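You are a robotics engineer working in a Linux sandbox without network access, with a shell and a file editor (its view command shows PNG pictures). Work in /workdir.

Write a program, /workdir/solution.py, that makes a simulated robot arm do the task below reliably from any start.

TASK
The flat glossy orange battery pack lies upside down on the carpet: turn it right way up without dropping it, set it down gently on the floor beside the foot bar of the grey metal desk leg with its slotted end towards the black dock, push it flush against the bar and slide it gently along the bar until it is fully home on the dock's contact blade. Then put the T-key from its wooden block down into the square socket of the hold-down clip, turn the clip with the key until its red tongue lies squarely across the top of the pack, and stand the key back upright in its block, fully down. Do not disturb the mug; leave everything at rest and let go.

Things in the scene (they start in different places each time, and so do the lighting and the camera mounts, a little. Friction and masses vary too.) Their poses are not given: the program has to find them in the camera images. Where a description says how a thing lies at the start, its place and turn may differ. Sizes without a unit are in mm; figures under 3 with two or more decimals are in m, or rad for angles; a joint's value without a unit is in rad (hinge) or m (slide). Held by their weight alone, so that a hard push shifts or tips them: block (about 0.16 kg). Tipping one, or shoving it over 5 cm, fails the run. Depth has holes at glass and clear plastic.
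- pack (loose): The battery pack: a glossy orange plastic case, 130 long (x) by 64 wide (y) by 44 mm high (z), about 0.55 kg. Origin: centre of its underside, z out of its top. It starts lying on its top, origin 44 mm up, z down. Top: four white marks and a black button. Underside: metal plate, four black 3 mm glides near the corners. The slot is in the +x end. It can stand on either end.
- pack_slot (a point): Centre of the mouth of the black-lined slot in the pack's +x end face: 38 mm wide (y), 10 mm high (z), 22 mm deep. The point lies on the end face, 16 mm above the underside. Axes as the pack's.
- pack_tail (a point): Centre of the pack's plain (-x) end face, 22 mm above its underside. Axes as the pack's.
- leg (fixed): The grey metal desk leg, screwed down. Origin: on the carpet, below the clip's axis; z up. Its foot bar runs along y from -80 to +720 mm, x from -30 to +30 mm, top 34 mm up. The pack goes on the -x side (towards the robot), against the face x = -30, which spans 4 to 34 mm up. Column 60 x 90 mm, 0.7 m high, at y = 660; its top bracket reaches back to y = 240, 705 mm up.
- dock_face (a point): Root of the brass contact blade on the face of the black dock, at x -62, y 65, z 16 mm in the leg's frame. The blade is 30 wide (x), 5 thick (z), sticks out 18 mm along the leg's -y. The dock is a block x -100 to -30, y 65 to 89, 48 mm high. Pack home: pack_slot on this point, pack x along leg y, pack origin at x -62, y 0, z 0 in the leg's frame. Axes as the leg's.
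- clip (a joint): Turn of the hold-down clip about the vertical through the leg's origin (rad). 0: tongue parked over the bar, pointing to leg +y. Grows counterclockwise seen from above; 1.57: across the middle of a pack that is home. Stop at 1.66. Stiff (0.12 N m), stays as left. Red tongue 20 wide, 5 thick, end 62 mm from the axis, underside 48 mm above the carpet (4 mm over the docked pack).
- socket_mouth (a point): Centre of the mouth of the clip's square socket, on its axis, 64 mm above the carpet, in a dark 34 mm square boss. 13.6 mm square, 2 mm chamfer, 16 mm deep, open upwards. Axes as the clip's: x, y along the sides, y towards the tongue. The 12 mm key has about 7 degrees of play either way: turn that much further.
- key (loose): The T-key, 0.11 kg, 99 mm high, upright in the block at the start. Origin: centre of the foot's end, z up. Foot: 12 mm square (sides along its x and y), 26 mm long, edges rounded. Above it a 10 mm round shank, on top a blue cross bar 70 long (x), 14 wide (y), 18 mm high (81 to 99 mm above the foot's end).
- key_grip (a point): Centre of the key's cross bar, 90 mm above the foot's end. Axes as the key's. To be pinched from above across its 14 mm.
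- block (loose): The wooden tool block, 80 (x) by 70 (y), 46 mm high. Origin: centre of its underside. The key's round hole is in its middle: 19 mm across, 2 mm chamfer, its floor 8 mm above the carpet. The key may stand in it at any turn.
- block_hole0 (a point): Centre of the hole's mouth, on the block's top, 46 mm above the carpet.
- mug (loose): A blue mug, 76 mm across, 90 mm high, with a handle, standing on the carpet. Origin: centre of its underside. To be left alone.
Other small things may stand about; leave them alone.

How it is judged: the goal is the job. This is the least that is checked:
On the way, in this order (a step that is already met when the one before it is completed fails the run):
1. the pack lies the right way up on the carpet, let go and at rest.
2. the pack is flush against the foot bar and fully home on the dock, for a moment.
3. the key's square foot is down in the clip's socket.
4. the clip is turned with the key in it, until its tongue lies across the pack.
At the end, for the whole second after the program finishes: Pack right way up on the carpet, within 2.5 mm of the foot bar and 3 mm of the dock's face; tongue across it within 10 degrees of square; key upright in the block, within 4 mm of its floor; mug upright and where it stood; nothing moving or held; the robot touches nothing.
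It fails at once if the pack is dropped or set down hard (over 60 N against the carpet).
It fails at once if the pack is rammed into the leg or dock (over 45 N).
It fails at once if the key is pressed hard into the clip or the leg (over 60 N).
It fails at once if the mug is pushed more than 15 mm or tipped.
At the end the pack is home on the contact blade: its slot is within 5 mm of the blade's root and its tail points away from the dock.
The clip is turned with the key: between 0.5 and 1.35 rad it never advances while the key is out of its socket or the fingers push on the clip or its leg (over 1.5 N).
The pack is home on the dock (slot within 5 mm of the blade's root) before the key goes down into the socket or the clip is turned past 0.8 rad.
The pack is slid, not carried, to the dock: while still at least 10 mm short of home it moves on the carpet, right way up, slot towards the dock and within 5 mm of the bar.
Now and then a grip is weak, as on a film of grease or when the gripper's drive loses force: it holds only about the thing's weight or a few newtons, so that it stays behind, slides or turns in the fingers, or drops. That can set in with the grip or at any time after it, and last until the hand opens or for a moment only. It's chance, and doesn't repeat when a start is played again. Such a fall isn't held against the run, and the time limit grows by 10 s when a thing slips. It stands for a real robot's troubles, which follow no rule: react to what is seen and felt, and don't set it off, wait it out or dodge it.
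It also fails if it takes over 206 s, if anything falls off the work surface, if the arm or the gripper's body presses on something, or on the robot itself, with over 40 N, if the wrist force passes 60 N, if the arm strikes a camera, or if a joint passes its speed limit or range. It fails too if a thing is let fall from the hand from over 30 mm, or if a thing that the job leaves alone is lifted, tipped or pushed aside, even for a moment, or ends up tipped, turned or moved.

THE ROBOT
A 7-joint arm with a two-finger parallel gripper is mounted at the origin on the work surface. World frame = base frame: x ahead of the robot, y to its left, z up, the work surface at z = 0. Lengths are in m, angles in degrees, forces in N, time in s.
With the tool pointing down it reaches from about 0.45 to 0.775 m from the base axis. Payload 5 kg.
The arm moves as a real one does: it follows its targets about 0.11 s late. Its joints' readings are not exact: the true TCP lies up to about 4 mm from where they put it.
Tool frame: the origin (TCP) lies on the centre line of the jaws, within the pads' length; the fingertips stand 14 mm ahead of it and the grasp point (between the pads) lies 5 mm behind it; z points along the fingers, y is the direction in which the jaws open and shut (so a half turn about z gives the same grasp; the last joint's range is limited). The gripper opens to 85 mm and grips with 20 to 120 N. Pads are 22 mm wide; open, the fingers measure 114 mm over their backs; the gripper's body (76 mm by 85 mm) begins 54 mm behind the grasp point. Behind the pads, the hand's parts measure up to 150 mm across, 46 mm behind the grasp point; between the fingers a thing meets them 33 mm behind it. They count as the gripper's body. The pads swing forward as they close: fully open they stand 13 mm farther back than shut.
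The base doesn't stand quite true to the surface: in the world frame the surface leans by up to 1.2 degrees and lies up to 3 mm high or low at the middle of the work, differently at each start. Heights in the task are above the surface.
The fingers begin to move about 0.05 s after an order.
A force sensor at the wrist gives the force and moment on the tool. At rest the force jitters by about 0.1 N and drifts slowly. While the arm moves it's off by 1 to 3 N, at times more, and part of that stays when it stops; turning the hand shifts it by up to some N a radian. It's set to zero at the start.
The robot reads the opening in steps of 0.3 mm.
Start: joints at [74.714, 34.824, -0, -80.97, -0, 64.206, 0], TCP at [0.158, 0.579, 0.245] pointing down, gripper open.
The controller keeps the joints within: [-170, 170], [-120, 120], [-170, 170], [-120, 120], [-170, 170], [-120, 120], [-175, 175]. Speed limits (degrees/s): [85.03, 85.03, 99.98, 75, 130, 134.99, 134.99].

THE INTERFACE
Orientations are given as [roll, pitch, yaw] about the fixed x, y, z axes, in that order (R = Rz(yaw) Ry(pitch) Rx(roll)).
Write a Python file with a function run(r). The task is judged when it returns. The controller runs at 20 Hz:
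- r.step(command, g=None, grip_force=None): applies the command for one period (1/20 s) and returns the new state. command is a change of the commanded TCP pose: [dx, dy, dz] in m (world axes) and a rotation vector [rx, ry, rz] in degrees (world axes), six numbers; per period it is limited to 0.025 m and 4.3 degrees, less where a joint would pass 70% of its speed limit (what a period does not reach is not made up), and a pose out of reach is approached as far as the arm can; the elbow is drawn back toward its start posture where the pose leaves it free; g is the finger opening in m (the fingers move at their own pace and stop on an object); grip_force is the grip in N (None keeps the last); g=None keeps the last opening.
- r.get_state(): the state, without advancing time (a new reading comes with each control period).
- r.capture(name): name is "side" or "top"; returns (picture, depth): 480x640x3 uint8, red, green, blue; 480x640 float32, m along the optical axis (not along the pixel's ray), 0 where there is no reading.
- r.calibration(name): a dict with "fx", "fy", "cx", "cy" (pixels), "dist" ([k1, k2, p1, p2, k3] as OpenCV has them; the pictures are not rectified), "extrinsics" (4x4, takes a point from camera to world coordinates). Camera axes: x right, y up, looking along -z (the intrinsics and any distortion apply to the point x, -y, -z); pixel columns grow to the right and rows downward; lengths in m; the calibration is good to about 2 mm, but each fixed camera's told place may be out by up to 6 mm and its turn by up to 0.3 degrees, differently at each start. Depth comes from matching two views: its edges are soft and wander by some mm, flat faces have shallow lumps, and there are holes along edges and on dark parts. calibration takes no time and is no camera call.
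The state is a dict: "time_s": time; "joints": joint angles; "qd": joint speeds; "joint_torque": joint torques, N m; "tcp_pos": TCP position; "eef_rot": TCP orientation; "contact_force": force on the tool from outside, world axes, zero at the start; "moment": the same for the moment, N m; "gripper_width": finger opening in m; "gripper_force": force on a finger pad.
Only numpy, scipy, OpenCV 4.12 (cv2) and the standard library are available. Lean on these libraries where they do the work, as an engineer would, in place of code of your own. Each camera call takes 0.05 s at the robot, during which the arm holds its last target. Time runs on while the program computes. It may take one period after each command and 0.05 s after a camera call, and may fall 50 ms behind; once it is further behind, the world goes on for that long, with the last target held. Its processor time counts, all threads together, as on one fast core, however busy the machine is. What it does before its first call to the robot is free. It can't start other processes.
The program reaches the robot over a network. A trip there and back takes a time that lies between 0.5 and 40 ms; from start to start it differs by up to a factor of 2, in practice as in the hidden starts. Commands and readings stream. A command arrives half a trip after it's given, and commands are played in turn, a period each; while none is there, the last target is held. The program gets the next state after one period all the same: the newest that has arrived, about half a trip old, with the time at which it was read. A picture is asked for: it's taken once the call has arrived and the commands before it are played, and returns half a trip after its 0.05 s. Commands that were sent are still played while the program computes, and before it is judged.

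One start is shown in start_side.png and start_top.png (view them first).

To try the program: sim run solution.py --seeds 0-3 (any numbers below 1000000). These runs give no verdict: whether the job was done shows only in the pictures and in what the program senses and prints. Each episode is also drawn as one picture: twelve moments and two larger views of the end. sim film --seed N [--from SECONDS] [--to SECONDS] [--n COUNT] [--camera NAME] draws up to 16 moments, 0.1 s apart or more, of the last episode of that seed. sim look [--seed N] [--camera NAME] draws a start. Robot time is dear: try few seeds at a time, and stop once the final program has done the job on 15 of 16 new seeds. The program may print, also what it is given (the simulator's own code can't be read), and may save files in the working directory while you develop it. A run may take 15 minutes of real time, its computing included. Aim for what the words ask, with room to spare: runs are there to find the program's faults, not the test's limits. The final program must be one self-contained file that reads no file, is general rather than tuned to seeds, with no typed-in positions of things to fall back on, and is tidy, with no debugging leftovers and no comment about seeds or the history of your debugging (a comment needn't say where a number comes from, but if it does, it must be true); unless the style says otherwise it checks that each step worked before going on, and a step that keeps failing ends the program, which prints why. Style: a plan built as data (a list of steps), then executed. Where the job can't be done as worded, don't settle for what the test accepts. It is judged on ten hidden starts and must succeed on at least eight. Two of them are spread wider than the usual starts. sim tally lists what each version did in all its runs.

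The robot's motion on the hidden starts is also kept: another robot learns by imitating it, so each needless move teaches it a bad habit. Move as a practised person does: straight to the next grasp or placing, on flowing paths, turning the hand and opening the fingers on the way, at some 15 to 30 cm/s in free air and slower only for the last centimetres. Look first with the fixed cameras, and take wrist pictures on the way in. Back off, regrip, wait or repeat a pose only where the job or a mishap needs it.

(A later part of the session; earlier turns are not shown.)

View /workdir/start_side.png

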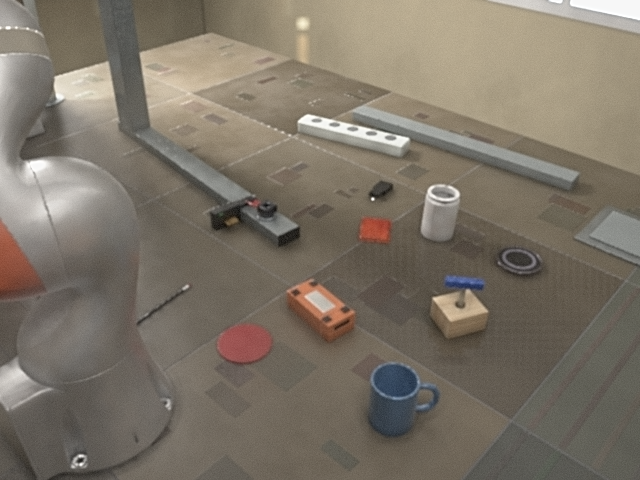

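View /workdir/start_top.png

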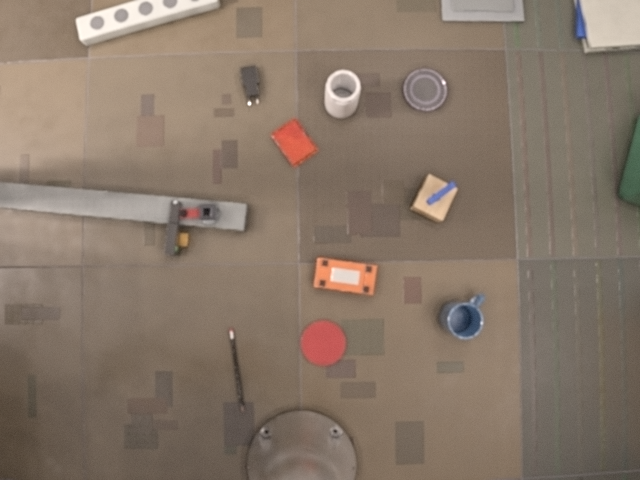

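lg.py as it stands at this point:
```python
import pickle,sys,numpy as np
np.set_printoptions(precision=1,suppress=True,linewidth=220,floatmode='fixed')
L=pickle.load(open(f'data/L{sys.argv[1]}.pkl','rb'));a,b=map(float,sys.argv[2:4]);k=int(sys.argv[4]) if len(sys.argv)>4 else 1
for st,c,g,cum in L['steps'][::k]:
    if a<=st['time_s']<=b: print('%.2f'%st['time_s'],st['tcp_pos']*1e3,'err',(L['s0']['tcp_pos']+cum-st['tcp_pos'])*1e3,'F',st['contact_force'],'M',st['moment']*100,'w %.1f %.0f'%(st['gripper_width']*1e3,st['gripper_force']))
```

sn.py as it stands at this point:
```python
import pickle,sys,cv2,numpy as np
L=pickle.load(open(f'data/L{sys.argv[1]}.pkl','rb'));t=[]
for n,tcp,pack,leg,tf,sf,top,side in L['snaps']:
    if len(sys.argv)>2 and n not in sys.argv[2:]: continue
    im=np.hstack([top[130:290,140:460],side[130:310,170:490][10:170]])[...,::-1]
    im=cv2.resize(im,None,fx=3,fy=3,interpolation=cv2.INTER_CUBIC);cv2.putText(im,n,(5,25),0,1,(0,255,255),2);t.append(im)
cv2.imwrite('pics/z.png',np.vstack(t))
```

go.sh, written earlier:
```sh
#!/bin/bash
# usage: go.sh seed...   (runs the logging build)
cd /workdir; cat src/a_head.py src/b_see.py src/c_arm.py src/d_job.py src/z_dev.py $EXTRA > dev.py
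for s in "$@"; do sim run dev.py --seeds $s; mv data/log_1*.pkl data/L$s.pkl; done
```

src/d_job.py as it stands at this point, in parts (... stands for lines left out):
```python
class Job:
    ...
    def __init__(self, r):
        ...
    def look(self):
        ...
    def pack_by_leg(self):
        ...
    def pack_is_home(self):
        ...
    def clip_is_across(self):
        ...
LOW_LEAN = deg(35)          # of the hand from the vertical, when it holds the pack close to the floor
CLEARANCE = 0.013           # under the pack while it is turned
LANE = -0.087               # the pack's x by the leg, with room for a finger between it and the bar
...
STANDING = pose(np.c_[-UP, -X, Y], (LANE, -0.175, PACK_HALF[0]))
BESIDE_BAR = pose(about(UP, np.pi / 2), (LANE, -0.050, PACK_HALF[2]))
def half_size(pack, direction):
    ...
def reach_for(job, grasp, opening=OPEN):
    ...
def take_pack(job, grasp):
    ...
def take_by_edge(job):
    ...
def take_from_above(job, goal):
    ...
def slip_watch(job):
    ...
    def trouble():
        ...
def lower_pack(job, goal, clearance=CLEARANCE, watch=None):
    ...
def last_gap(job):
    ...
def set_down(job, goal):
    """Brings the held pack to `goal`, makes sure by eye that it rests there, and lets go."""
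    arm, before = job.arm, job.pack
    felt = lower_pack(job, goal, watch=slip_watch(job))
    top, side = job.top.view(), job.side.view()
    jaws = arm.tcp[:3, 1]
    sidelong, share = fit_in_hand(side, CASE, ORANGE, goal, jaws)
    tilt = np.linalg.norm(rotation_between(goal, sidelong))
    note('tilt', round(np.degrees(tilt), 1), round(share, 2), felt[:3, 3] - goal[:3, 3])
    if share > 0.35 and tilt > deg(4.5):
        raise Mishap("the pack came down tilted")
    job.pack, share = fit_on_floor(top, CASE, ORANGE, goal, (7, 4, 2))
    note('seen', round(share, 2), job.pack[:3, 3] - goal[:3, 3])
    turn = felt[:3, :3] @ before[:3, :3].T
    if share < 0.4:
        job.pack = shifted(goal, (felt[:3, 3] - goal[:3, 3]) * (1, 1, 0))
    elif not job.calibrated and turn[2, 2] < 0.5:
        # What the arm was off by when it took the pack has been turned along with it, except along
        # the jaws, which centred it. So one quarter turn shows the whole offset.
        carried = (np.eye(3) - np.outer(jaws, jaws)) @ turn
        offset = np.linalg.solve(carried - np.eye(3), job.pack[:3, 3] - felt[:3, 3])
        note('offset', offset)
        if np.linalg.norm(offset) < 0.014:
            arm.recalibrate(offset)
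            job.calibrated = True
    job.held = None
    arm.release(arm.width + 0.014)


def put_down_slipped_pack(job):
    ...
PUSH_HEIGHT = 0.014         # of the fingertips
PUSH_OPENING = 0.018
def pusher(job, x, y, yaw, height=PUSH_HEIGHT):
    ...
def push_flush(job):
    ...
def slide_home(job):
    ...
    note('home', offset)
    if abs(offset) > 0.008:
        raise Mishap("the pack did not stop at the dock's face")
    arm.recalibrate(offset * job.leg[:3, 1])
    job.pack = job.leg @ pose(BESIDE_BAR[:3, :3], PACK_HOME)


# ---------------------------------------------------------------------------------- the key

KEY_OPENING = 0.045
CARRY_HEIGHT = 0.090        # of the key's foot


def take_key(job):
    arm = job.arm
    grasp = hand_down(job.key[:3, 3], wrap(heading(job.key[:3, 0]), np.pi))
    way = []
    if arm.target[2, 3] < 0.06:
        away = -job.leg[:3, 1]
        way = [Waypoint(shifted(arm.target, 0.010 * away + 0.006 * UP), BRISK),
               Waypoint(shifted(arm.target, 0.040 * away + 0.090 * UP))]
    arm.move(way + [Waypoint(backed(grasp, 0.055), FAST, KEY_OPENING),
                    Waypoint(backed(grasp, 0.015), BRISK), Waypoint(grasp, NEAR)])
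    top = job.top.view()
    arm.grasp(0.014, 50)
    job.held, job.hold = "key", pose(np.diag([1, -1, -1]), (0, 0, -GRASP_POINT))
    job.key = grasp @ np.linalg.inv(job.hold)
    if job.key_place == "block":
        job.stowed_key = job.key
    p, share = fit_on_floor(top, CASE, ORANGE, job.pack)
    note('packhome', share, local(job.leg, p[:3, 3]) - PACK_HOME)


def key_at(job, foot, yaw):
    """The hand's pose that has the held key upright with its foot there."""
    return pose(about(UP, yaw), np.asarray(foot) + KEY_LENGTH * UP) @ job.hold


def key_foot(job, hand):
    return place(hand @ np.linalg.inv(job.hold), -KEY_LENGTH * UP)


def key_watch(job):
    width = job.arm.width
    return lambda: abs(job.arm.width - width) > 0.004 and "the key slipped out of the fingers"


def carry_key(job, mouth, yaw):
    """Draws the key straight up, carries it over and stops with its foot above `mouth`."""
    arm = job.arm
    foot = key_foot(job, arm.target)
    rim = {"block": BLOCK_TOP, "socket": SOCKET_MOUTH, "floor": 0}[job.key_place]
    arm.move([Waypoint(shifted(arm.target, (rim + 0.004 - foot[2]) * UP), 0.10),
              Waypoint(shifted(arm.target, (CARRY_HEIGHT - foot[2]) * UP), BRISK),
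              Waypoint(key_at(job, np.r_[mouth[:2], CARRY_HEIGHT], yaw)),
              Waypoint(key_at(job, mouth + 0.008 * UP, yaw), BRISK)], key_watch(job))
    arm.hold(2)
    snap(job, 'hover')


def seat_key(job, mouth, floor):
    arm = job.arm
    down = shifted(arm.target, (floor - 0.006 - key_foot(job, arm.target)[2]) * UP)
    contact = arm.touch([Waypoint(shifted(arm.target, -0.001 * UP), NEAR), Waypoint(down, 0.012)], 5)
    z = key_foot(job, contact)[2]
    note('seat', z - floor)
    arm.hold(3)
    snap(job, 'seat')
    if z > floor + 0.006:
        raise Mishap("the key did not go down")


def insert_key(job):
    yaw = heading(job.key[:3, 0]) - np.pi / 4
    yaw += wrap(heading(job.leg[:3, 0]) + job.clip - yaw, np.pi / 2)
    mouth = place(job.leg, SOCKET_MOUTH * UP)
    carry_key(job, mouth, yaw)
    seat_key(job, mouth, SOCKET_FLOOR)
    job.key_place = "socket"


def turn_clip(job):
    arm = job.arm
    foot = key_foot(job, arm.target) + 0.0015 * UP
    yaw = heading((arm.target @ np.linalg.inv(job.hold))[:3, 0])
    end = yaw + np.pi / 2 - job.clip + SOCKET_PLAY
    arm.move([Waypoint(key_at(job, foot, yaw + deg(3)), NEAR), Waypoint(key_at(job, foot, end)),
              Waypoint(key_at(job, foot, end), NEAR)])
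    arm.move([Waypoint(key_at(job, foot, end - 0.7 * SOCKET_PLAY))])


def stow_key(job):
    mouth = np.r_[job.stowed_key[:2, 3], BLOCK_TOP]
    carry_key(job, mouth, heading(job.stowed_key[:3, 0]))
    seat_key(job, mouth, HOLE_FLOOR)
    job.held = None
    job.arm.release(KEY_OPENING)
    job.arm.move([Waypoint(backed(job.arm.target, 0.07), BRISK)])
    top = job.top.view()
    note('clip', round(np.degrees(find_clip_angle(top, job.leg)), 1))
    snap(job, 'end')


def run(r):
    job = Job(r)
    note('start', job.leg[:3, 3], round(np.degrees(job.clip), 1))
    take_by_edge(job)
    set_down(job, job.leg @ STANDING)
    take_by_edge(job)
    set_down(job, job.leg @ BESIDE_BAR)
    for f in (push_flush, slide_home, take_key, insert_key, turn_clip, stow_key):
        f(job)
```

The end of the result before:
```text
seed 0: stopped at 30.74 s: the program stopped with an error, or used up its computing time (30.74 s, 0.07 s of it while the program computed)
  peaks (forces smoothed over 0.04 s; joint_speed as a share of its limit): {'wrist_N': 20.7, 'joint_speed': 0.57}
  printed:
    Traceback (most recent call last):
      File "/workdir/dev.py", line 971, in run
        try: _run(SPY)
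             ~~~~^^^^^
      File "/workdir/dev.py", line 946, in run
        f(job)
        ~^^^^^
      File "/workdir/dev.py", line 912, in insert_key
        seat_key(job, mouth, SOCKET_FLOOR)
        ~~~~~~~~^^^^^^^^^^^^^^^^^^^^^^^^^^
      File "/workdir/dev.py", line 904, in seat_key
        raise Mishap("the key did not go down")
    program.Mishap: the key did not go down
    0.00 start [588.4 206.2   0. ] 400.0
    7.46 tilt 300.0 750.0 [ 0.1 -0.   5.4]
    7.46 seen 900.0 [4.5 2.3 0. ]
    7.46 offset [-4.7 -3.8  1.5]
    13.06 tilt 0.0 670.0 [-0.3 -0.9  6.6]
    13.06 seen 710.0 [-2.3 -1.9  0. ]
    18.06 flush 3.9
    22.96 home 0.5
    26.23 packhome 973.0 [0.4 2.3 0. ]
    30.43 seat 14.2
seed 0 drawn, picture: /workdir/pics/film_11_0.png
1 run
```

```bash
cd /workdir; python3 lg.py 0 12.4 13.3; python3 lg.py 0 16.2 18.3 2;  python3 lg.py 0 19.5 23.2 2; python3 lg.py 0 25.6 27 ; python3 lg.py 0 29.3 31; python3 sn.py 0
python3 - <<'E'
import pickle,numpy as np
np.set_printoptions(precision=2,suppress=True)
L=pickle.load(open('data/L0.pkl','rb'))
for t,m,e in L['slip'][::3]: print('%.2f'%t,m,e,m-e)
E
```

View /workdir/pics/z.png

```text
12.41 [482.5  98.5  77.0] err [ 0.8  4.8 -7.5] F [-1.0  0.7 -4.2] M [-69.0  10.2   1.4] w 62.9 88
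12.46 [482.7 100.4  73.8] err [ 0.8  5.0 -7.7] F [-1.0  0.6 -3.3] M [-75.8  11.2   1.1] w 62.9 88
12.51 [482.9 102.5  70.4] err [ 0.8  5.1 -8.0] F [-0.7  1.1 -4.3] M [-81.7  11.7   0.7] w 62.9 88
12.56 [483.0 104.5  67.0] err [ 0.9  5.4 -8.4] F [-0.3  1.0 -3.5] M [-88.5  13.2   0.9] w 62.9 88
12.61 [483.3 106.6  63.4] err [ 0.8  5.7 -8.8] F [-0.7  1.0 -3.4] M [-94.8  13.4   0.9] w 62.9 88
12.66 [483.4 108.9  59.7] err [ 0.9  5.9 -9.2] F [-0.4 -0.5 -3.2] M [-101.3   15.1    1.2] w 62.9 88
12.71 [483.6 111.2  55.7] err [ 1.0  6.2 -9.7] F [-0.8 -0.9 -3.0] M [-107.6   16.2    1.1] w 62.9 88
12.76 [483.8 113.6  51.6] err [ 1.0  6.3 -9.7] F [-0.9 -0.2 -2.9] M [-114.1   17.1    1.1] w 62.9 88
12.81 [484.0 116.2  47.3] err [ 0.9  5.3 -8.3] F [-0.9 -0.0 -3.5] M [-121.9   18.6    1.8] w 62.9 88
12.86 [484.2 118.4  43.3] err [ 0.8  3.8 -6.0] F [-1.0 -0.6 -4.8] M [-131.0   20.7    1.5] w 62.9 88
12.91 [484.4 120.1  40.1] err [ 0.6  2.5 -3.8] F [-0.5 -0.9 -5.2] M [-136.6   21.5    2.0] w 62.9 88
12.96 [484.6 121.2  37.9] err [ 0.5  1.4 -2.2] F [-0.3 -0.7 -4.2] M [-139.1   20.9    1.5] w 62.9 88
13.01 [484.7 121.8  36.7] err [ 0.3  0.8 -1.4] F [ 0.0 -0.4 -1.7] M [-89.8  15.4   3.4] w 62.9 88
13.06 [484.9 122.2  35.9] err [-0.1 -0.4  1.0] F [-0.6 -1.4 -0.1] M [-87.3   8.4   1.7] w 62.6 87
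13.26 [484.7 121.8  36.8] err [ 0.1 -0.0  0.1] F [-0.2  0.1 -1.8] M [-100.3   12.5    1.4] w 62.6 88
16.26 [438.9 169.3  35.3] err [ 4.4 -0.5 -2.5] F [ 1.9 -2.9 -1.2] M [-10.4  -6.0  -2.2] w 18.1 0
16.36 [442.4 168.8  33.0] err [ 4.9 -0.6 -0.4] F [ 2.2 -3.1 -0.5] M [-10.6  -6.8  -2.8] w 18.1 0
16.46 [446.3 168.3  32.7] err [ 4.9 -0.7 -0.1] F [ 1.8 -2.9  0.3] M [-10.9  -7.4  -2.9] w 18.1 0
16.56 [450.2 167.8  32.6] err [ 5.0 -0.7 -0.0] F [-0.6 -2.8  1.8] M [-9.4 32.7 -3.0] w 18.1 1
16.66 [454.1 167.3  32.6] err [ 5.1 -0.8 -0.0] F [-0.4 -2.2  2.5] M [-5.2 34.0 -2.7] w 18.1 1
16.76 [458.1 166.7  32.6] err [ 4.9 -0.7 -0.0] F [-0.5 -2.1  2.8] M [-5.7 35.2 -3.1] w 18.1 1
16.86 [461.9 166.2  32.6] err [ 4.1 -0.6 -0.0] F [ 0.1 -2.6  2.8] M [-5.7 32.8 -2.8] w 18.1 1
16.96 [465.0 165.7  32.6] err [ 2.7 -0.4 -0.0] F [-0.1 -2.7  2.7] M [-6.2 32.9 -2.9] w 18.1 1
17.06 [467.1 165.4  32.6] err [ 1.7 -0.3 -0.0] F [-0.0 -2.6  3.0] M [-5.8 33.5 -2.4] w 18.1 1
17.16 [468.4 165.3  32.6] err [ 1.5 -0.2 -0.0] F [-0.4 -2.2  3.1] M [-6.3 35.3 -3.6] w 18.1 1
17.26 [469.4 165.2  32.6] err [ 1.4 -0.2 -0.0] F [-0.4 -2.4  3.0] M [-6.0 35.8 -3.0] w 18.1 1
17.36 [470.4 165.1  32.5] err [ 1.4 -0.3 -0.0] F [-0.5 -2.6  2.8] M [-6.2 35.8 -2.6] w 18.1 1
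17.46 [471.4 164.8  32.5] err [ 1.4 -0.2 -0.0] F [-0.4 -2.4  2.6] M [-6.2 35.7 -2.8] w 18.1 1
17.56 [472.4 164.7  32.5] err [ 1.4 -0.2  0.0] F [-0.6 -2.3  2.4] M [-6.5 36.1 -2.4] w 18.1 1
17.66 [473.4 164.6  32.5] err [ 1.4 -0.2 -0.0] F [-0.6 -2.1  2.7] M [-6.2 36.7 -2.8] w 18.1 1
17.76 [474.4 164.5  32.5] err [ 1.4 -0.2 -0.0] F [-0.7 -2.4  2.6] M [-5.7 36.1 -3.1] w 18.1 1
17.86 [475.4 164.4  32.5] err [ 1.4 -0.3 -0.0] F [-0.3 -2.1  2.6] M [-5.3 35.4 -3.0] w 18.1 1
17.96 [476.3 164.1  32.5] err [ 1.4 -0.2 -0.0] F [-2.9 -2.8  3.8] M [-17.7  80.6  -0.4] w 18.1 2
18.06 [476.6 164.1  32.4] err [-0.3 -0.0  0.0] F [-12.3  -2.0  11.8] M [ 10.5 256.0   9.2] w 18.1 7
18.16 [476.4 164.1  32.5] err [-1.2 -0.2  0.0] F [-0.0 -2.5  2.1] M [-4.5 26.5  0.5] w 18.1 1
18.26 [475.2 163.9  32.5] err [-5.4 -1.5  0.0] F [ 2.7 -2.6 -0.1] M [ -9.8 -11.4  -3.5] w 18.1 0
19.56 [466.6  71.7  31.3] err [16.3 -1.4 -0.0] F [-0.4 -6.2 -0.5] M [-21.0   2.2  -5.2] w 18.1 0
19.66 [479.7  70.6  31.3] err [15.4  1.4 -0.0] F [-0.7 -4.9 -0.1] M [-21.0   1.6  -5.1] w 18.1 0
19.76 [492.2  71.7  31.3] err [ 9.3  3.3 -0.0] F [-0.0 -5.7  0.3] M [-21.0  -3.8  -5.5] w 18.1 0
19.86 [499.8  74.4  31.2] err [3.3 4.4 0.1] F [ 0.0 -5.9 -0.5] M [-20.9  -3.2  -4.6] w 18.1 0
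19.96 [502.7  77.9  31.3] err [1.1 4.8 0.1] F [-0.3 -5.4  0.4] M [-19.2   0.4  -4.1] w 18.1 0
20.06 [503.5  81.8  31.3] err [0.8 4.9 0.1] F [-1.3 -5.6 -0.9] M [-20.9   7.0  -4.5] w 18.1 0
20.16 [504.1  85.7  31.3] err [0.9 4.9 0.1] F [-1.7 -7.3  0.3] M [-55.1  25.1  -0.9] w 18.1 1
20.26 [504.6  89.7  31.4] err [0.9 4.9 0.1] F [-1.9 -7.0  0.3] M [-55.5  31.3  -0.4] w 18.1 1
20.36 [505.2  93.6  31.4] err [0.9 5.0 0.1] F [-2.7 -7.1 -0.1] M [-56.9  36.2  -0.0] w 18.1 1
20.46 [505.8  97.6  31.5] err [1.0 4.9 0.1] F [-2.8 -6.8  0.0] M [-56.6  42.5   0.6] w 18.1 1
20.56 [506.4 101.5  31.5] err [1.0 4.9 0.1] F [-2.6 -6.9 -0.1] M [-58.3  46.4   1.6] w 18.1 1
20.66 [507.0 105.5  31.6] err [0.9 4.4 0.1] F [-2.6 -7.1 -0.4] M [-56.5  45.8   1.2] w 18.1 1
20.76 [507.5 109.0  31.6] err [0.8 3.2 0.1] F [-2.9 -6.6 -0.6] M [-53.9  44.2   0.8] w 18.1 1
20.86 [507.9 111.5  31.6] err [0.6 2.0 0.1] F [-2.7 -6.8  0.0] M [-53.9  44.7   0.7] w 18.1 1
20.96 [508.2 113.1  31.6] err [0.5 1.6 0.1] F [-2.6 -6.8 -0.3] M [-54.8  43.7   0.8] w 18.1 1
21.06 [508.4 114.4  31.7] err [0.5 1.5 0.1] F [-2.8 -7.0 -0.3] M [-54.6  43.4   0.9] w 18.1 1
21.16 [508.6 115.5  31.7] err [0.5 1.6 0.1] F [-2.6 -6.8 -0.2] M [-54.3  44.1   0.1] w 18.1 1
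21.26 [508.8 116.7  31.7] err [0.5 1.6 0.1] F [-2.4 -6.9 -0.2] M [-54.9  44.0   0.9] w 18.1 1
21.36 [509.0 118.0  31.7] err [0.5 1.5 0.1] F [-2.8 -6.7 -0.1] M [-54.8  43.3   0.5] w 18.1 1
21.46 [509.2 119.1  31.7] err [0.5 1.5 0.1] F [-2.9 -6.6 -0.4] M [-55.3  46.3   0.5] w 18.1 1
21.56 [509.4 120.3  31.7] err [0.5 1.5 0.1] F [-2.9 -6.6 -0.4] M [-55.1  45.1   0.7] w 18.1 1
21.66 [509.6 121.5  31.8] err [0.5 1.5 0.1] F [-2.7 -6.5 -0.6] M [-54.2  43.3   0.5] w 18.1 1
21.76 [509.8 122.7  31.8] err [0.5 1.5 0.1] F [-2.7 -6.5 -0.2] M [-54.7  46.3   1.5] w 18.1 1
21.86 [510.0 123.8  31.8] err [0.5 1.6 0.1] F [-2.5 -6.9 -0.1] M [-55.3  45.6   1.0] w 18.1 1
21.96 [510.2 125.0  31.8] err [0.5 1.5 0.1] F [-2.5 -6.5 -0.2] M [-54.5  43.3   0.7] w 18.1 1
22.06 [510.4 126.2  31.8] err [0.5 1.6 0.1] F [-2.7 -6.8 -0.1] M [-54.9  45.0   1.0] w 18.1 1
22.16 [510.5 127.4  31.8] err [0.6 1.6 0.1] F [-2.9 -6.6 -0.5] M [-55.5  44.3   1.0] w 18.1 1
22.26 [510.8 128.5  31.8] err [0.5 1.6 0.1] F [-2.9 -6.8 -0.2] M [-55.9  47.9   1.5] w 18.1 1
22.36 [511.0 129.8  31.8] err [0.5 1.5 0.1] F [-2.8 -6.5 -0.2] M [-54.4  45.3   0.7] w 18.1 1
22.46 [511.2 131.0  31.9] err [0.5 1.5 0.1] F [-2.9 -6.5 -0.2] M [-55.6  47.0   1.5] w 18.1 1
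22.56 [511.3 132.1  31.9] err [0.6 1.5 0.1] F [-2.7 -6.9 -0.1] M [-55.6  45.1   0.2] w 18.1 1
22.66 [511.6 133.3  31.9] err [0.5 1.6 0.1] F [-2.9 -6.9 -0.1] M [-56.1  47.3   0.7] w 18.1 1
22.76 [511.7 134.5  31.9] err [0.6 1.5 0.1] F [-3.1 -6.9  0.1] M [-57.0  48.4   1.0] w 18.1 1
22.86 [511.9 135.6  31.9] err [0.6 1.6 0.1] F [ -4.0 -11.8   0.4] M [-184.3   72.9   12.2] w 18.1 4
22.96 [512.0 135.9  31.9] err [-0.0 -0.5  0.0] F [ -6.6 -26.0   5.7] M [-435.5  118.6   25.1] w 18.1 11
23.06 [511.9 135.6  31.9] err [-0.1 -1.1  0.7] F [-1.9 -7.0  1.4] M [-53.4  25.7  -0.1] w 18.1 1
23.16 [511.7 134.6  32.6] err [-0.5 -4.9  5.7] F [-1.0 -4.3 -0.6] M [-16.2   1.7  -4.2] w 18.1 0
25.61 [ 620.5 -280.7   92.2] err [ 0.1 -0.0 -1.0] F [ 2.0 -3.7 -0.5] M [-13.9  -7.2  -3.4] w 45.1 0
25.73 [ 620.5 -280.6   91.2] err [ 0.1 -0.1 -0.0] F [ 1.7 -3.5  0.2] M [-13.8  -6.7  -3.9] w 45.1 0
25.78 [ 620.6 -280.7   91.2] err [ 0.1 -0.0 -0.0] F [ 2.0 -3.4  0.1] M [-13.5  -6.5  -4.0] w 45.1 0
25.83 [ 620.6 -280.7   91.2] err [ 0.0 -0.0 -0.0] F [ 2.0 -3.6  0.1] M [-14.4  -6.4  -3.5] w 42.5 0
25.88 [ 620.6 -280.6   91.3] err [ 0.0 -0.0 -0.0] F [ 1.9 -3.4 -0.0] M [-13.4  -6.7  -3.4] w 35.6 0
25.93 [ 620.5 -280.7   91.2] err [ 0.1 -0.0  0.0] F [ 2.0 -3.6  0.1] M [-13.5  -6.5  -4.0] w 28.1 0
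25.98 [ 620.6 -280.7   91.2] err [ 0.1 -0.0  0.0] F [ 1.9 -3.4  0.1] M [-14.0  -6.2  -4.1] w 20.4 0
26.03 [ 620.6 -280.7   91.2] err [ 0.0 -0.0 -0.0] F [ 2.0 -2.5  3.2] M [  8.5 -13.1  -4.3] w 13.5 27
26.08 [ 620.6 -280.7   91.3] err [-0.0 -0.0 -0.0] F [ 1.9 -3.1  1.1] M [-1.8 -8.2 -4.3] w 13.5 26
26.13 [ 620.6 -280.7   91.3] err [-0.0 -0.0  0.2] F [ 1.9 -3.1  1.2] M [-1.5 -8.6 -3.7] w 13.5 26
26.18 [ 620.6 -280.6   91.3] err [-0.0 -0.1  0.5] F [ 2.0 -3.1  0.4] M [-4.2 -7.7 -4.1] w 13.5 39
26.23 [ 620.6 -280.7   91.4] err [ 0.0 -0.1  0.7] F [ 1.9 -3.6 -1.1] M [-13.7  -7.0  -3.4] w 13.2 51
26.28 [ 620.6 -280.7   91.7] err [ 0.1 -0.1  0.6] F [ 1.8 -3.4 -1.0] M [-14.1  -6.0  -3.6] w 13.2 51
26.33 [ 620.5 -280.7   91.9] err [ 0.1 -0.0  0.9] F [ 2.0 -3.6 -0.9] M [-13.7  -7.2  -4.1] w 13.2 51
26.38 [ 620.6 -280.6   92.2] err [ 0.0 -0.1  2.1] F [ 1.8 -3.8 -1.3] M [-14.3  -6.8  -3.9] w 13.2 51
26.43 [ 620.5 -280.6   92.7] err [ 0.1 -0.1  4.0] F [ 1.9 -3.8 -1.6] M [-14.2  -6.2  -3.7] w 13.2 51
26.48 [ 620.5 -280.7   93.9] err [ 0.2 -0.2  6.5] F [ 2.0 -3.4 -1.6] M [-14.3  -6.0  -3.3] w 13.2 51
26.53 [ 620.4 -280.7   95.9] err [ 0.2 -0.2  8.8] F [ 2.0 -3.2 -2.4] M [-14.3  -6.2  -3.4] w 13.2 51
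26.58 [ 620.4 -280.7   99.0] err [ 0.2 -0.2 10.6] F [ 1.9 -3.7 -1.7] M [-14.7  -6.9  -3.6] w 13.2 51
26.63 [ 620.5 -280.7  102.9] err [ 0.2 -0.3 11.7] F [ 1.5 -2.9 -1.6] M [-14.4  -6.7  -3.5] w 13.2 51
26.68 [ 620.6 -280.8  107.5] err [ 0.2 -0.2 12.2] F [ 1.6 -2.9 -1.2] M [-14.0  -7.1  -4.0] w 13.2 51
26.73 [ 620.6 -280.9  112.3] err [ 0.2 -0.2 12.6] F [ 1.6 -4.1 -1.3] M [-14.5  -7.1  -3.7] w 13.2 51
26.78 [ 620.6 -281.0  117.4] err [ 0.1 -0.2 13.4] F [ 1.4 -4.0 -1.4] M [-14.8  -7.3  -4.2] w 13.2 51
26.83 [ 620.7 -281.1  122.7] err [ 0.1 -0.2 14.4] F [ 0.6 -3.4 -1.9] M [-14.7  -6.5  -4.0] w 13.2 51
26.88 [ 620.7 -281.1  128.2] err [ 0.1 -0.2 15.8] F [ 1.3 -3.1 -1.7] M [-14.3  -6.9  -3.7] w 13.2 51
26.93 [ 620.7 -281.2  134.4] err [ 0.1  0.0 17.1] F [ 1.9 -3.3 -1.8] M [-14.0  -7.3  -4.2] w 13.2 51
26.98 [ 620.7 -281.3  141.1] err [ 0.0  1.3 17.5] F [ 0.9 -4.4 -1.6] M [-15.3  -7.0  -4.1] w 13.2 51
29.38 [588.1 200.2 161.5] err [0.1 0.0 0.0] F [-0.6 -5.2 -1.1] M [-19.4   2.1  -4.7] w 13.2 51
29.43 [588.2 200.2 161.5] err [ 0.1  0.0 -0.2] F [-0.7 -5.2 -1.0] M [-19.9   1.6  -4.3] w 13.2 51
29.48 [588.2 200.2 161.5] err [ 0.1  0.0 -0.4] F [-0.6 -5.1 -1.0] M [-19.6   2.3  -4.5] w 13.2 51
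29.53 [588.2 200.2 161.4] err [ 0.1  0.0 -0.8] F [-0.7 -4.9 -1.2] M [-19.9   1.7  -4.3] w 13.2 51
29.58 [588.2 200.3 161.1] err [ 0.1 -0.0 -1.1] F [-0.8 -4.9 -1.0] M [-19.4   2.1  -4.0] w 13.2 51
29.63 [588.2 200.2 160.7] err [ 0.1  0.0 -1.4] F [-0.8 -5.0 -1.3] M [-19.5   1.2  -4.6] w 13.2 51
29.68 [588.2 200.3 160.2] err [ 0.0 -0.0 -1.5] F [-0.8 -5.1 -1.3] M [-19.3   1.1  -4.8] w 13.2 51
29.73 [588.2 200.3 159.6] err [ 0.1 -0.0 -1.5] F [-0.7 -5.0 -1.1] M [-19.3   1.4  -4.6] w 13.2 51
29.78 [588.2 200.3 158.9] err [ 0.1 -0.0 -1.5] F [-0.7 -4.7 -1.0] M [-19.2   1.8  -4.5] w 13.2 51
29.83 [588.2 200.3 158.3] err [ 0.1 -0.0 -1.4] F [-0.6 -4.8 -1.1] M [-19.6   1.6  -4.5] w 13.2 51
29.88 [588.2 200.3 157.7] err [ 0.1  0.0 -1.4] F [-0.5 -5.0 -1.2] M [-19.2   2.0  -4.7] w 13.2 51
29.93 [588.2 200.3 157.1] err [ 0.1 -0.0 -1.5] F [-0.6 -4.8 -1.1] M [-19.4   2.2  -5.0] w 13.2 51
29.98 [588.2 200.3 156.5] err [ 0.1  0.0 -1.4] F [-0.4 -4.8 -1.2] M [-19.1   1.8  -5.0] w 13.2 51
30.03 [588.1 200.4 155.9] err [ 0.1 -0.0 -1.4] F [-0.7 -5.2 -1.1] M [-19.7   1.1  -4.4] w 13.2 51
30.08 [588.2 200.3 155.3] err [ 0.1  0.0 -1.4] F [-0.5 -5.1 -1.0] M [-19.9   1.7  -4.2] w 13.2 51
30.13 [588.2 200.3 154.7] err [ 0.1  0.0 -1.4] F [-0.9 -5.1 -0.9] M [-19.4   1.0  -4.4] w 13.2 51
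30.18 [588.1 200.3 154.1] err [ 0.1  0.0 -1.4] F [-0.5 -5.2 -0.7] M [-19.2   0.9  -4.6] w 13.2 51
30.23 [588.2 200.4 153.5] err [ 0.0  0.0 -1.5] F [-0.6 -5.1 -1.2] M [-19.4   1.6  -4.7] w 13.2 51
30.28 [588.2 200.4 152.9] err [ 0.0 -0.0 -1.5] F [-0.4 -4.9 -1.0] M [-18.9   1.8  -4.5] w 13.2 51
30.33 [588.2 200.4 152.3] err [ 0.1 -0.0 -1.4] F [-0.8 -5.2  0.0] M [-23.9   2.6  -4.2] w 13.2 51
30.38 [588.2 200.4 151.8] err [-0.0  0.0 -1.6] F [-1.1 -6.5  7.9] M [-53.1  20.5  -4.0] w 13.2 53
30.43 [588.3 200.3 151.4] err [-0.1  0.0  0.7] F [-1.7 -7.9 13.9] M [-77.3  36.2  -2.9] w 13.2 53
30.48 [588.2 200.2 151.0] err [0.0 0.1 1.1] F [-1.0 -8.4 -1.6] M [-113.3    9.9   -3.9] w 13.2 51
30.53 [588.1 200.1 151.4] err [0.2 0.2 0.7] F [-0.9 -7.9 -0.3] M [-92.8  12.0  -3.9] w 13.2 51
30.58 [588.1 200.1 151.8] err [0.1 0.2 0.3] F [-0.8 -7.4 -0.6] M [-80.5  10.2  -4.0] w 13.2 51
4.66 [ 0.32  0.   -0.  ] [ 0.75 -0.03  0.  ] [-0.43  0.03 -0.  ]
4.81 [ 0.84 -0.03 -0.  ] [ 0.75 -0.03  0.  ] [ 0.09 -0.   -0.  ]
4.96 [ 0.81 -0.05  0.01] [ 0.73 -0.02  0.  ] [ 0.08 -0.03  0.01]
5.11 [ 0.64 -0.04  0.01] [ 0.63 -0.02  0.  ] [ 0.02 -0.02  0.01]
5.26 [ 0.49  0.   -0.  ] [ 0.49 -0.01  0.  ] [ 0.    0.02 -0.  ]
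5.41 [ 0.36  0.01 -0.  ] [ 0.36 -0.01  0.  ] [ 0.    0.01 -0.  ]
5.56 [0.23 0.01 0.  ] [ 0.23  0.   -0.  ] [-0.01  0.01  0.  ]
5.71 [0.1  0.02 0.  ] [ 0.11  0.01 -0.  ] [-0.02  0.01  0.  ]
5.86 [-0.03  0.03  0.01] [-0.01  0.02  0.  ] [-0.02  0.01  0.01]
6.01 [-0.16  0.05  0.  ] [-0.13  0.03  0.  ] [-0.03  0.01  0.  ]
6.16 [-0.28  0.07  0.01] [-0.25  0.04  0.  ] [-0.02  0.02  0.01]
6.31 [-0.42  0.08  0.01] [-0.39  0.06  0.  ] [-0.03  0.02  0.01]
6.46 [-0.56  0.09  0.02] [-0.53  0.07  0.  ] [-0.03  0.01  0.02]
10.91 [ 0.87 -0.13 -0.  ] [ 0.76 -0.11  0.  ] [ 0.11 -0.02 -0.  ]
11.06 [ 0.92 -0.13 -0.  ] [ 0.75 -0.11  0.  ] [ 0.17 -0.02 -0.  ]
11.21 [ 0.81 -0.12  0.  ] [ 0.7 -0.1  0. ] [ 0.1  -0.02  0.  ]
11.36 [ 0.64 -0.11  0.  ] [ 0.57 -0.08  0.  ] [ 0.07 -0.02  0.  ]
11.51 [ 0.46 -0.07  0.  ] [ 0.4  -0.06  0.  ] [ 0.07 -0.01  0.  ]
11.66 [ 0.27 -0.04  0.  ] [ 0.21 -0.03  0.  ] [ 0.06 -0.01  0.  ]
11.81 [ 0.09 -0.01  0.  ] [ 0.04 -0.01  0.  ] [ 0.05 -0.    0.  ]
11.96 [-0.05  0.02 -0.  ] [-0.1   0.01  0.  ] [ 0.05  0.   -0.  ]
12.11 [-0.19  0.04  0.  ] [-0.23  0.03  0.  ] [0.04 0.01 0.  ]
12.26 [-0.31  0.07  0.01] [-0.33  0.04  0.  ] [0.03 0.03 0.01]
12.41 [-0.41  0.07  0.01] [-0.43  0.06  0.  ] [0.02 0.01 0.01]
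12.56 [-0.51  0.09  0.01] [-0.52  0.07  0.  ] [0.01 0.02 0.01]
12.71 [-0.6   0.1   0.01] [-0.61  0.08  0.  ] [0.01 0.02 0.01]
```

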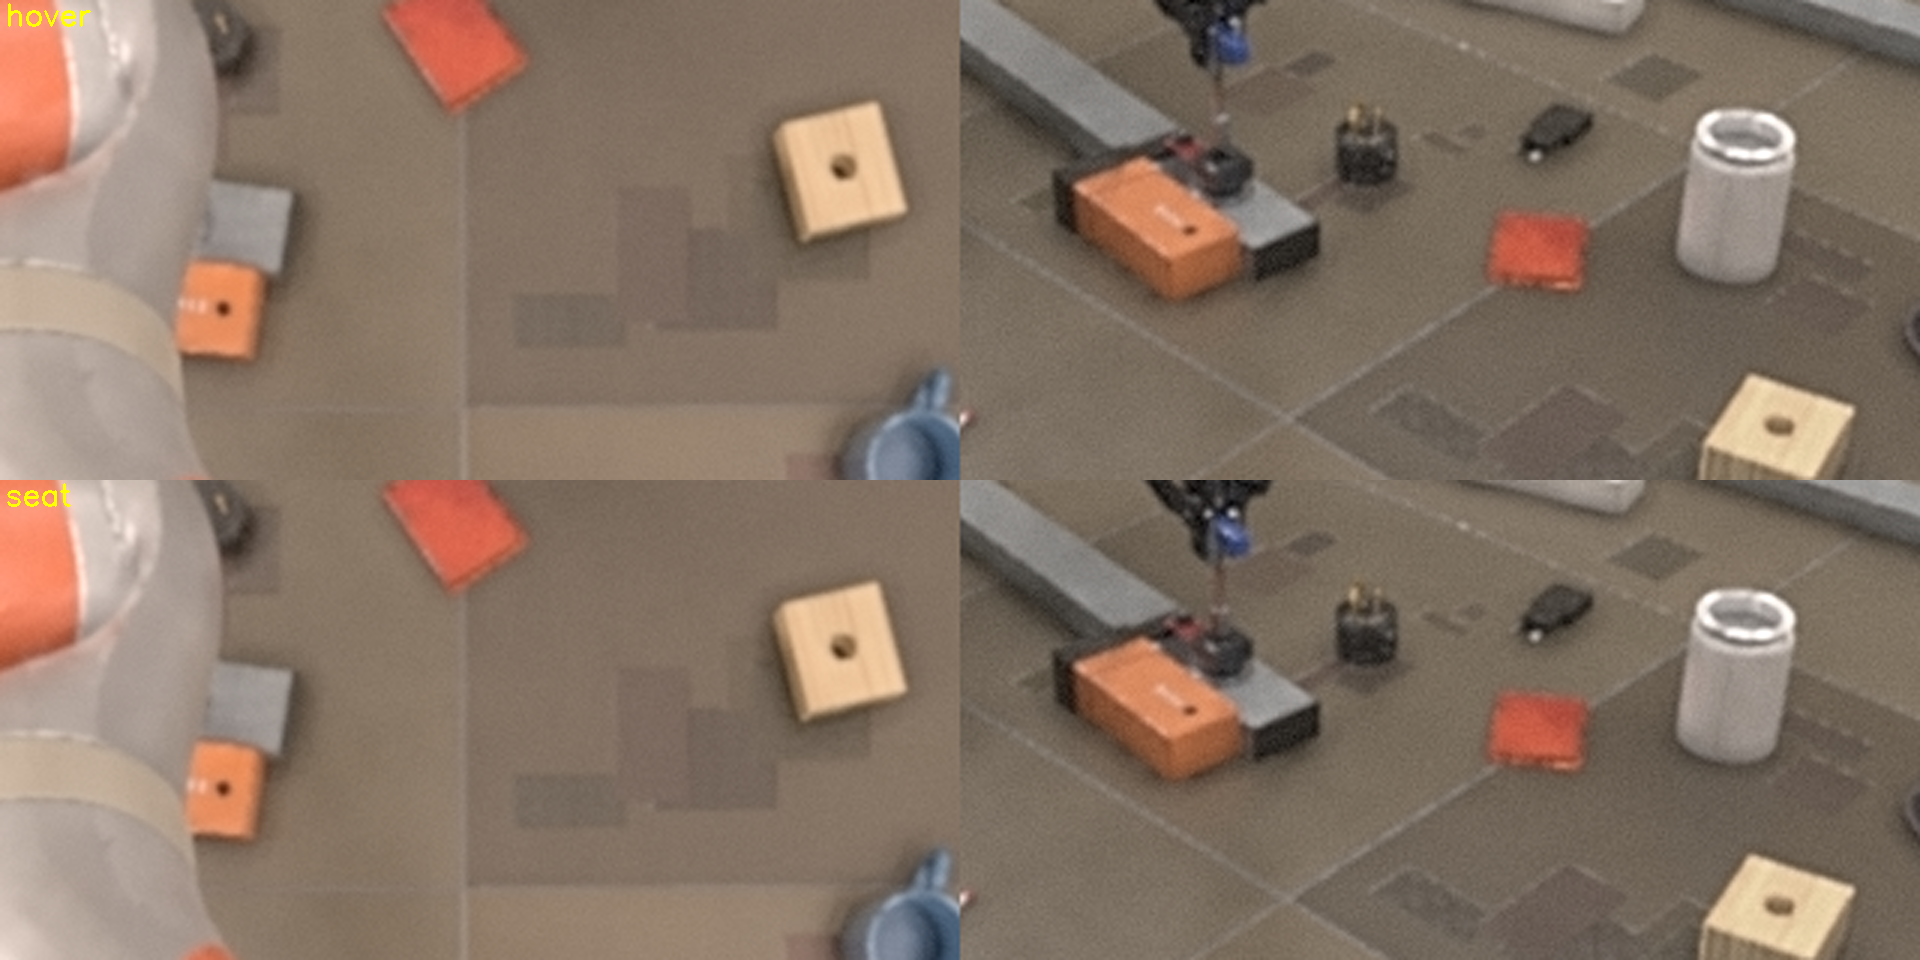

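```bash
cd /workdir; python3 - <<'E'
s=open('src/d_job.py').read()
a=s.index('# ---------------------------------------------------------------------------------- the key')
s=s[:a]+'''# ---------------------------------------------------------------------------------- the key

KEY_OPENING, KEY_GRIP = 0.045, 30
CARRY_HEIGHT = 0.090        # of the key's foot
FLOOR_LEAN = deg(25)        # of the hand, when it picks the key up from the floor
# Places to try, along and across the cross bar, when the foot lands beside an opening.
SEARCH = 0.004 * np.array([(0, 0), (1, 0), (-1, 0), (0, 1), (0, -1), (1, 1), (-1, 1), (-1, -1), (1, -1),
                           (2, 0), (-2, 0)])


def held_key(job, hand):
    return hand @ np.linalg.inv(job.hold)


def key_foot(job, hand):
    return place(held_key(job, hand), -KEY_LENGTH * UP)


def key_at(job, foot, yaw):
    """The hand's pose that has the held key upright with its foot there."""
    return pose(about(UP, yaw), np.asarray(foot) + KEY_LENGTH * UP) @ job.hold


def take_key(job):
    """Pinches the standing key's cross bar. On the way, checks what the arm's leaving has uncovered."""
    arm = job.arm
    yaw = wrap(heading(job.key[:3, 0]), np.pi)
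    grasp = hand_down(job.key[:3, 3], yaw)
    way = []
    if arm.target[2, 3] < 0.06:
        away = -job.leg[:3, 1]
        way = [Waypoint(shifted(arm.target, 0.010 * away + 0.006 * UP), BRISK),
               Waypoint(shifted(arm.target, 0.040 * away + 0.090 * UP))]
    arm.move(way + [Waypoint(backed(grasp, 0.055), FAST, KEY_OPENING),
                    Waypoint(backed(grasp, 0.015), BRISK), Waypoint(grasp, NEAR)])
    if job.key_place == "block":
        job.pack, share = fit_on_floor(job.top.view(), CASE, ORANGE, job.pack, (8, 4, 2))
        note('packhome', '%.2f' % share, local(job.leg, job.pack[:3, 3]) - PACK_HOME)
        if share > 0.4 and not job.pack_is_home():
            raise Mishap("the pack is not home")
    arm.grasp(0.014, KEY_GRIP)
    job.key = pose(about(UP, yaw), job.key[:3, 3])
    job.held, job.hold = "key", np.linalg.inv(job.key) @ grasp
    if job.key_place == "block":
        job.stowed_key = job.key


def take_fallen_key(job):
    """Pinches the lying key's cross bar by its ends, with the hand leaning away from the shank."""
    arm, key = job.arm, job.key
    pointing = -key[:3, 2] * np.sin(FLOOR_LEAN) - UP * np.cos(FLOOR_LEAN)
    yaw = heading(key[:3, 3]) + wrap(heading(key[:3, 0]) + np.pi / 2 - heading(key[:3, 3]), np.pi)
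    grasp = hand_pose(key[:3, 3] - 0.011 * pointing, pointing, about(UP, yaw) @ -Y)
    reach_for(job, grasp)
    arm.grasp(0.070, 50)
    job.held, job.hold = "key", np.linalg.inv(key) @ grasp


def check_key_in_hand(job):
    """Looks whether the key has slid in the fingers, and allows for it. Says whether it saw the key."""
    arm, side = job.arm, job.side.view()
    expected = held_key(job, arm.tcp)
    snap(job, 'hover')
    return True


def carry_key(job, mouth, yaw):
    """Draws the key straight up and carries it over, until its foot hangs above `mouth`."""
    arm, width = job.arm, job.arm.width
    foot = key_foot(job, arm.target)
    if job.key_place == "floor":
        raised = shifted(arm.target, (CARRY_HEIGHT + KEY_LENGTH - arm.target[2, 3]) * UP)
        way = [Waypoint(raised, BRISK)]
    else:
        rim = BLOCK_TOP if job.key_place == "block" else SOCKET_MOUTH
        way = [Waypoint(shifted(arm.target, (rim + 0.004 - foot[2]) * UP), 0.10),
               Waypoint(shifted(arm.target, (CARRY_HEIGHT - foot[2]) * UP), BRISK)]
    way += [Waypoint(key_at(job, np.r_[mouth[:2], CARRY_HEIGHT], yaw)),
            Waypoint(key_at(job, mouth + 0.024 * UP, yaw), BRISK)]
    job.key_place = "hand"
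    arm.move(way, lambda: abs(arm.width - width) > 0.004 and "the key slipped out of the fingers")
    check_key_in_hand(job)
    arm.move([Waypoint(key_at(job, mouth + 0.005 * UP, yaw), NEAR)])


def side_force(job, free_moment, dead):
    """The level force on the key's foot beyond a dead band. The moment shows it best."""
    arm = job.arm
    lever = backed(arm.tcp, SENSOR)[:3, 3] - key_foot(job, arm.tcp)
    push = (arm.force[2] - job.free_force[2]) * UP
    force = np.cross(UP, arm.moment - free_moment + np.cross(lever, push)) / lever[2]
    size = np.linalg.norm(force)
    return force * max(0.0, 1 - dead / max(size, 1e-6))


def ease_key_down(job, mouth, floor):
    """Lowers the key, yielding to the chamfer's side force. Says whether it reached the floor."""
    arm = job.arm
    free_moment, job.free_force = arm.moment, arm.steady_force()
    pressing, depths = False, deque(maxlen=16)
    while True:
        height = key_foot(job, arm.tcp)[2]
        load = arm.force[2] - job.free_force[2]
        depths.append(height)
        if height < floor + 0.005 and load > 3.5:
            arm.give_way(0.0003 * UP)
            return True
        if height < floor - 0.008:
            raise Mishap("the key found nothing to stand on")
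        if len(depths) == depths.maxlen and depths[0] - height < 0.0004:
            return False
        aside = side_force(job, free_moment, 0.4)
        trace('ease', height, load, aside, arm.tcp[:3, 3])
        step = np.clip(0.00007 * aside, -0.0003, 0.0003)
        if load < 3:
            in_the_clear = floor + 0.011 < height < mouth - 0.005
            step[2] = -0.002 if in_the_clear else -0.0002 if pressing else -0.0005
        elif not pressing:
            step[2] = height - key_foot(job, arm.target)[2]
        else:
            step[2] = np.clip(0.00001 * (load - 7), -0.0001, 0.0003)
        pressing = load >= 3 or (pressing and depths[max(-6, -len(depths))] - height < 0.0008)
        arm.command(shifted(arm.target, step))


def seat_key(job, mouth, floor):
    """Puts the foot down into the opening below it, feeling round for it if need be."""
    arm, start = job.arm, job.arm.target
    axes = held_key(job, start)[:3, :2]
    for number, offset in enumerate(SEARCH):
        if number:
            height = arm.tcp[2, 3] + 0.002
            beside = shifted(start, axes @ offset + (height - start[2, 3]) * UP)
            arm.move([Waypoint(shifted(arm.target, 0.002 * UP), 0.02), Waypoint(beside, 0.03)])
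        if ease_key_down(job, mouth[2], floor):
            moved = (arm.tcp[:3, 3] - start[:3, 3])
            note('seated', number, 'along/across', moved @ axes, 'leg', moved @ job.leg[:3, :2], 'z', key_foot(job, arm.tcp)[2] - floor)
            return
    raise Mishap("the key does not go down")


def insert_key(job):
    """Of the four turns at which the foot fits, takes the one that leaves the wrist least to do."""
    yaw = max(heading(job.key[:3, 0]), deg(-30)) - np.pi / 4
    yaw += wrap(heading(job.leg[:3, 0]) + job.clip - yaw, np.pi / 2)
    mouth = place(job.leg, SOCKET_MOUTH * UP)
    carry_key(job, mouth, yaw)
    seat_key(job, mouth, SOCKET_FLOOR)
    job.key_place = "socket"


def turn_clip(job):
    """Turns the key past square by its play, yielding sideways, and back to where it is loose."""
    arm, width = job.arm, job.arm.width
    foot = key_foot(job, arm.target) + 0.0015 * UP
    yaw = heading(held_key(job, arm.target)[:3, 0])
    square = yaw + np.pi / 2 - job.clip
    square += wrap(heading(job.leg[:3, 0]) - square, np.pi / 2)
    path = Path(arm.target, [Waypoint(key_at(job, foot, yaw + 0.1 * (square - yaw)), NEAR),
                             Waypoint(key_at(job, foot, square + SOCKET_PLAY))])
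    drift, torques = np.zeros(3), []
    for tick in range(path.end + 3):
        arm.command(shifted(path.at(min(tick, path.end)), drift))
        drift += np.clip(0.00007 * side_force(job, job.free_moment, 1.2), -0.0004, 0.0004)
        torques.append(job.free_moment[2] - arm.moment[2])
        trace('turn', torques[-1], drift.copy(), arm.width, side_force(job, job.free_moment, 0))
        if abs(arm.width - width) > 0.003:
            raise Mishap("the key turned in the fingers")
        if torques[-1] > 0.45:          # the clip's stop
            break
    note('turned', np.median(torques), drift)
    if np.median(torques) < 0.04:
        raise Mishap("the clip did not resist the key")
    arm.move([Waypoint(turned(arm.target, UP, -0.7 * SOCKET_PLAY))])


def stow_key(job):
    arm = job.arm
    mouth = np.r_[job.stowed_key[:2, 3], BLOCK_TOP]
    yaw = heading(job.stowed_key[:3, 0])
    if job.key_place == "floor":
        # Held by its ends, the key is upright when the hand leans; it is to lean towards the leg.
        leaning = heading(-job.hold[:3, 2])
        yaw = heading(job.leg[:3, 3] - mouth) - leaning
    carry_key(job, mouth, yaw)
    seat_key(job, mouth, HOLE_FLOOR)
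    job.held, job.key_place = None, "block"
    arm.release(min(OPEN, arm.width + 0.03))
    arm.move([Waypoint(backed(arm.target, 0.07), BRISK)])


def check_result(job):
    top = job.top.view()
    job.clip = find_clip_angle(top, job.leg)
    job.pack = fit_on_floor(top, CASE, ORANGE, job.pack)[0]
    note('clip %.1f' % np.degrees(job.clip), local(job.leg, job.pack[:3, 3]) - PACK_HOME)
    snap(job, 'end')


def run(r):
    job = Job(r)
    note('start', job.leg[:3, 3], 'clip %.1f' % np.degrees(job.clip))
    take_by_edge(job)
    set_down(job, job.leg @ STANDING)
    take_by_edge(job)
    set_down(job, job.leg @ BESIDE_BAR)
    for f in (push_flush, slide_home, take_key, insert_key, turn_clip, stow_key, check_result):
        f(job)
'''
s=s.replace("free_moment, job.free_force = arm.moment, arm.steady_force()","free_moment = job.free_moment = arm.moment\n    job.free_force = arm.steady_force()")
s=s.replace("round(np.degrees(tilt), 1), round(share, 2)","'%.1f %.2f' % (np.degrees(tilt), share)").replace("round(share, 2)","'%.2f' % share")
open('src/d_job.py','w').write(s)
E
cat > src/x_probe.py <<'E'
_pf=push_flush
def push_flush(job):
    _pf(job); arm=job.arm; y=job.pack_by_leg()[0][1]
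    for yaw,half,op in ((0,.011,.018),(np.pi/2,.0145,0.)):
        for h in (0.010,0.020,0.028):
            x=-.094-half
            c=arm.touch([Waypoint(pusher(job,-.125,y,yaw,h) if h==.01 else pusher(job,x-.005,y,yaw,h),NEAR,op),Waypoint(pusher(job,x-.004,y,yaw,h),NEAR),Waypoint(pusher(job,x+.012,y,yaw,h),FEEL)],6)
            note('probe yaw %.1f h %.3f half'%(yaw,h),-.094-local(job.leg,c[:3,3])[0])
            arm.move([Waypoint(pusher(job,x-.005 if h<.025 else -.125,y,yaw,h),NEAR)])
    arm.move([Waypoint(pusher(job,-.125,y,0),NEAR,.018)])
E
EXTRA=src/x_probe.py ./go.sh 0
```

```text
seed 0: ran (56.13 s, 0.1 s of it while the program computed)
  peaks (forces smoothed over 0.04 s; joint_speed as a share of its limit): {'wrist_N': 29.66, 'joint_speed': 0.58}
  printed:
    0.00 start [588.4 206.2   0. ] clip 0.4
    7.48 tilt 0.8 0.78 [-0.   0.   5.4]
    7.48 seen 0.87 [4.8 2.1 0. ]
    7.48 offset [-5.  -3.6  1.6]
    13.28 tilt 0.7 0.69 [-0.1 -0.2  4.5]
    13.28 seen 0.66 [-2.1 -1.   0. ]
    18.33 flush 4.2
    19.73 probe yaw 0.0 h 0.010 half 11.0
    21.13 probe yaw 0.0 h 0.020 half 11.1
    22.53 probe yaw 0.0 h 0.028 half 11.0
    25.48 probe yaw 1.6 h 0.010 half 14.2
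    26.98 probe yaw 1.6 h 0.020 half 13.9
    28.43 probe yaw 1.6 h 0.028 half 13.8
    35.53 home 0.4
    38.18 packhome 0.96 [0.5 2.6 0. ]
    45.13 seated 0 along/across [1.3 0.1] leg [ 0.1 -1.3] z -1.4
    46.98 turned 135.2 [2.3 1.  0. ]
    53.45 seated 0 along/across [0.3 0. ] leg [ 0.3 -0.1] z -0.3
    54.60 clip 79.0 [0.4 2.2 0. ]
seed 0 drawn, picture: /workdir/pics/film_12_0.png
1 run
```

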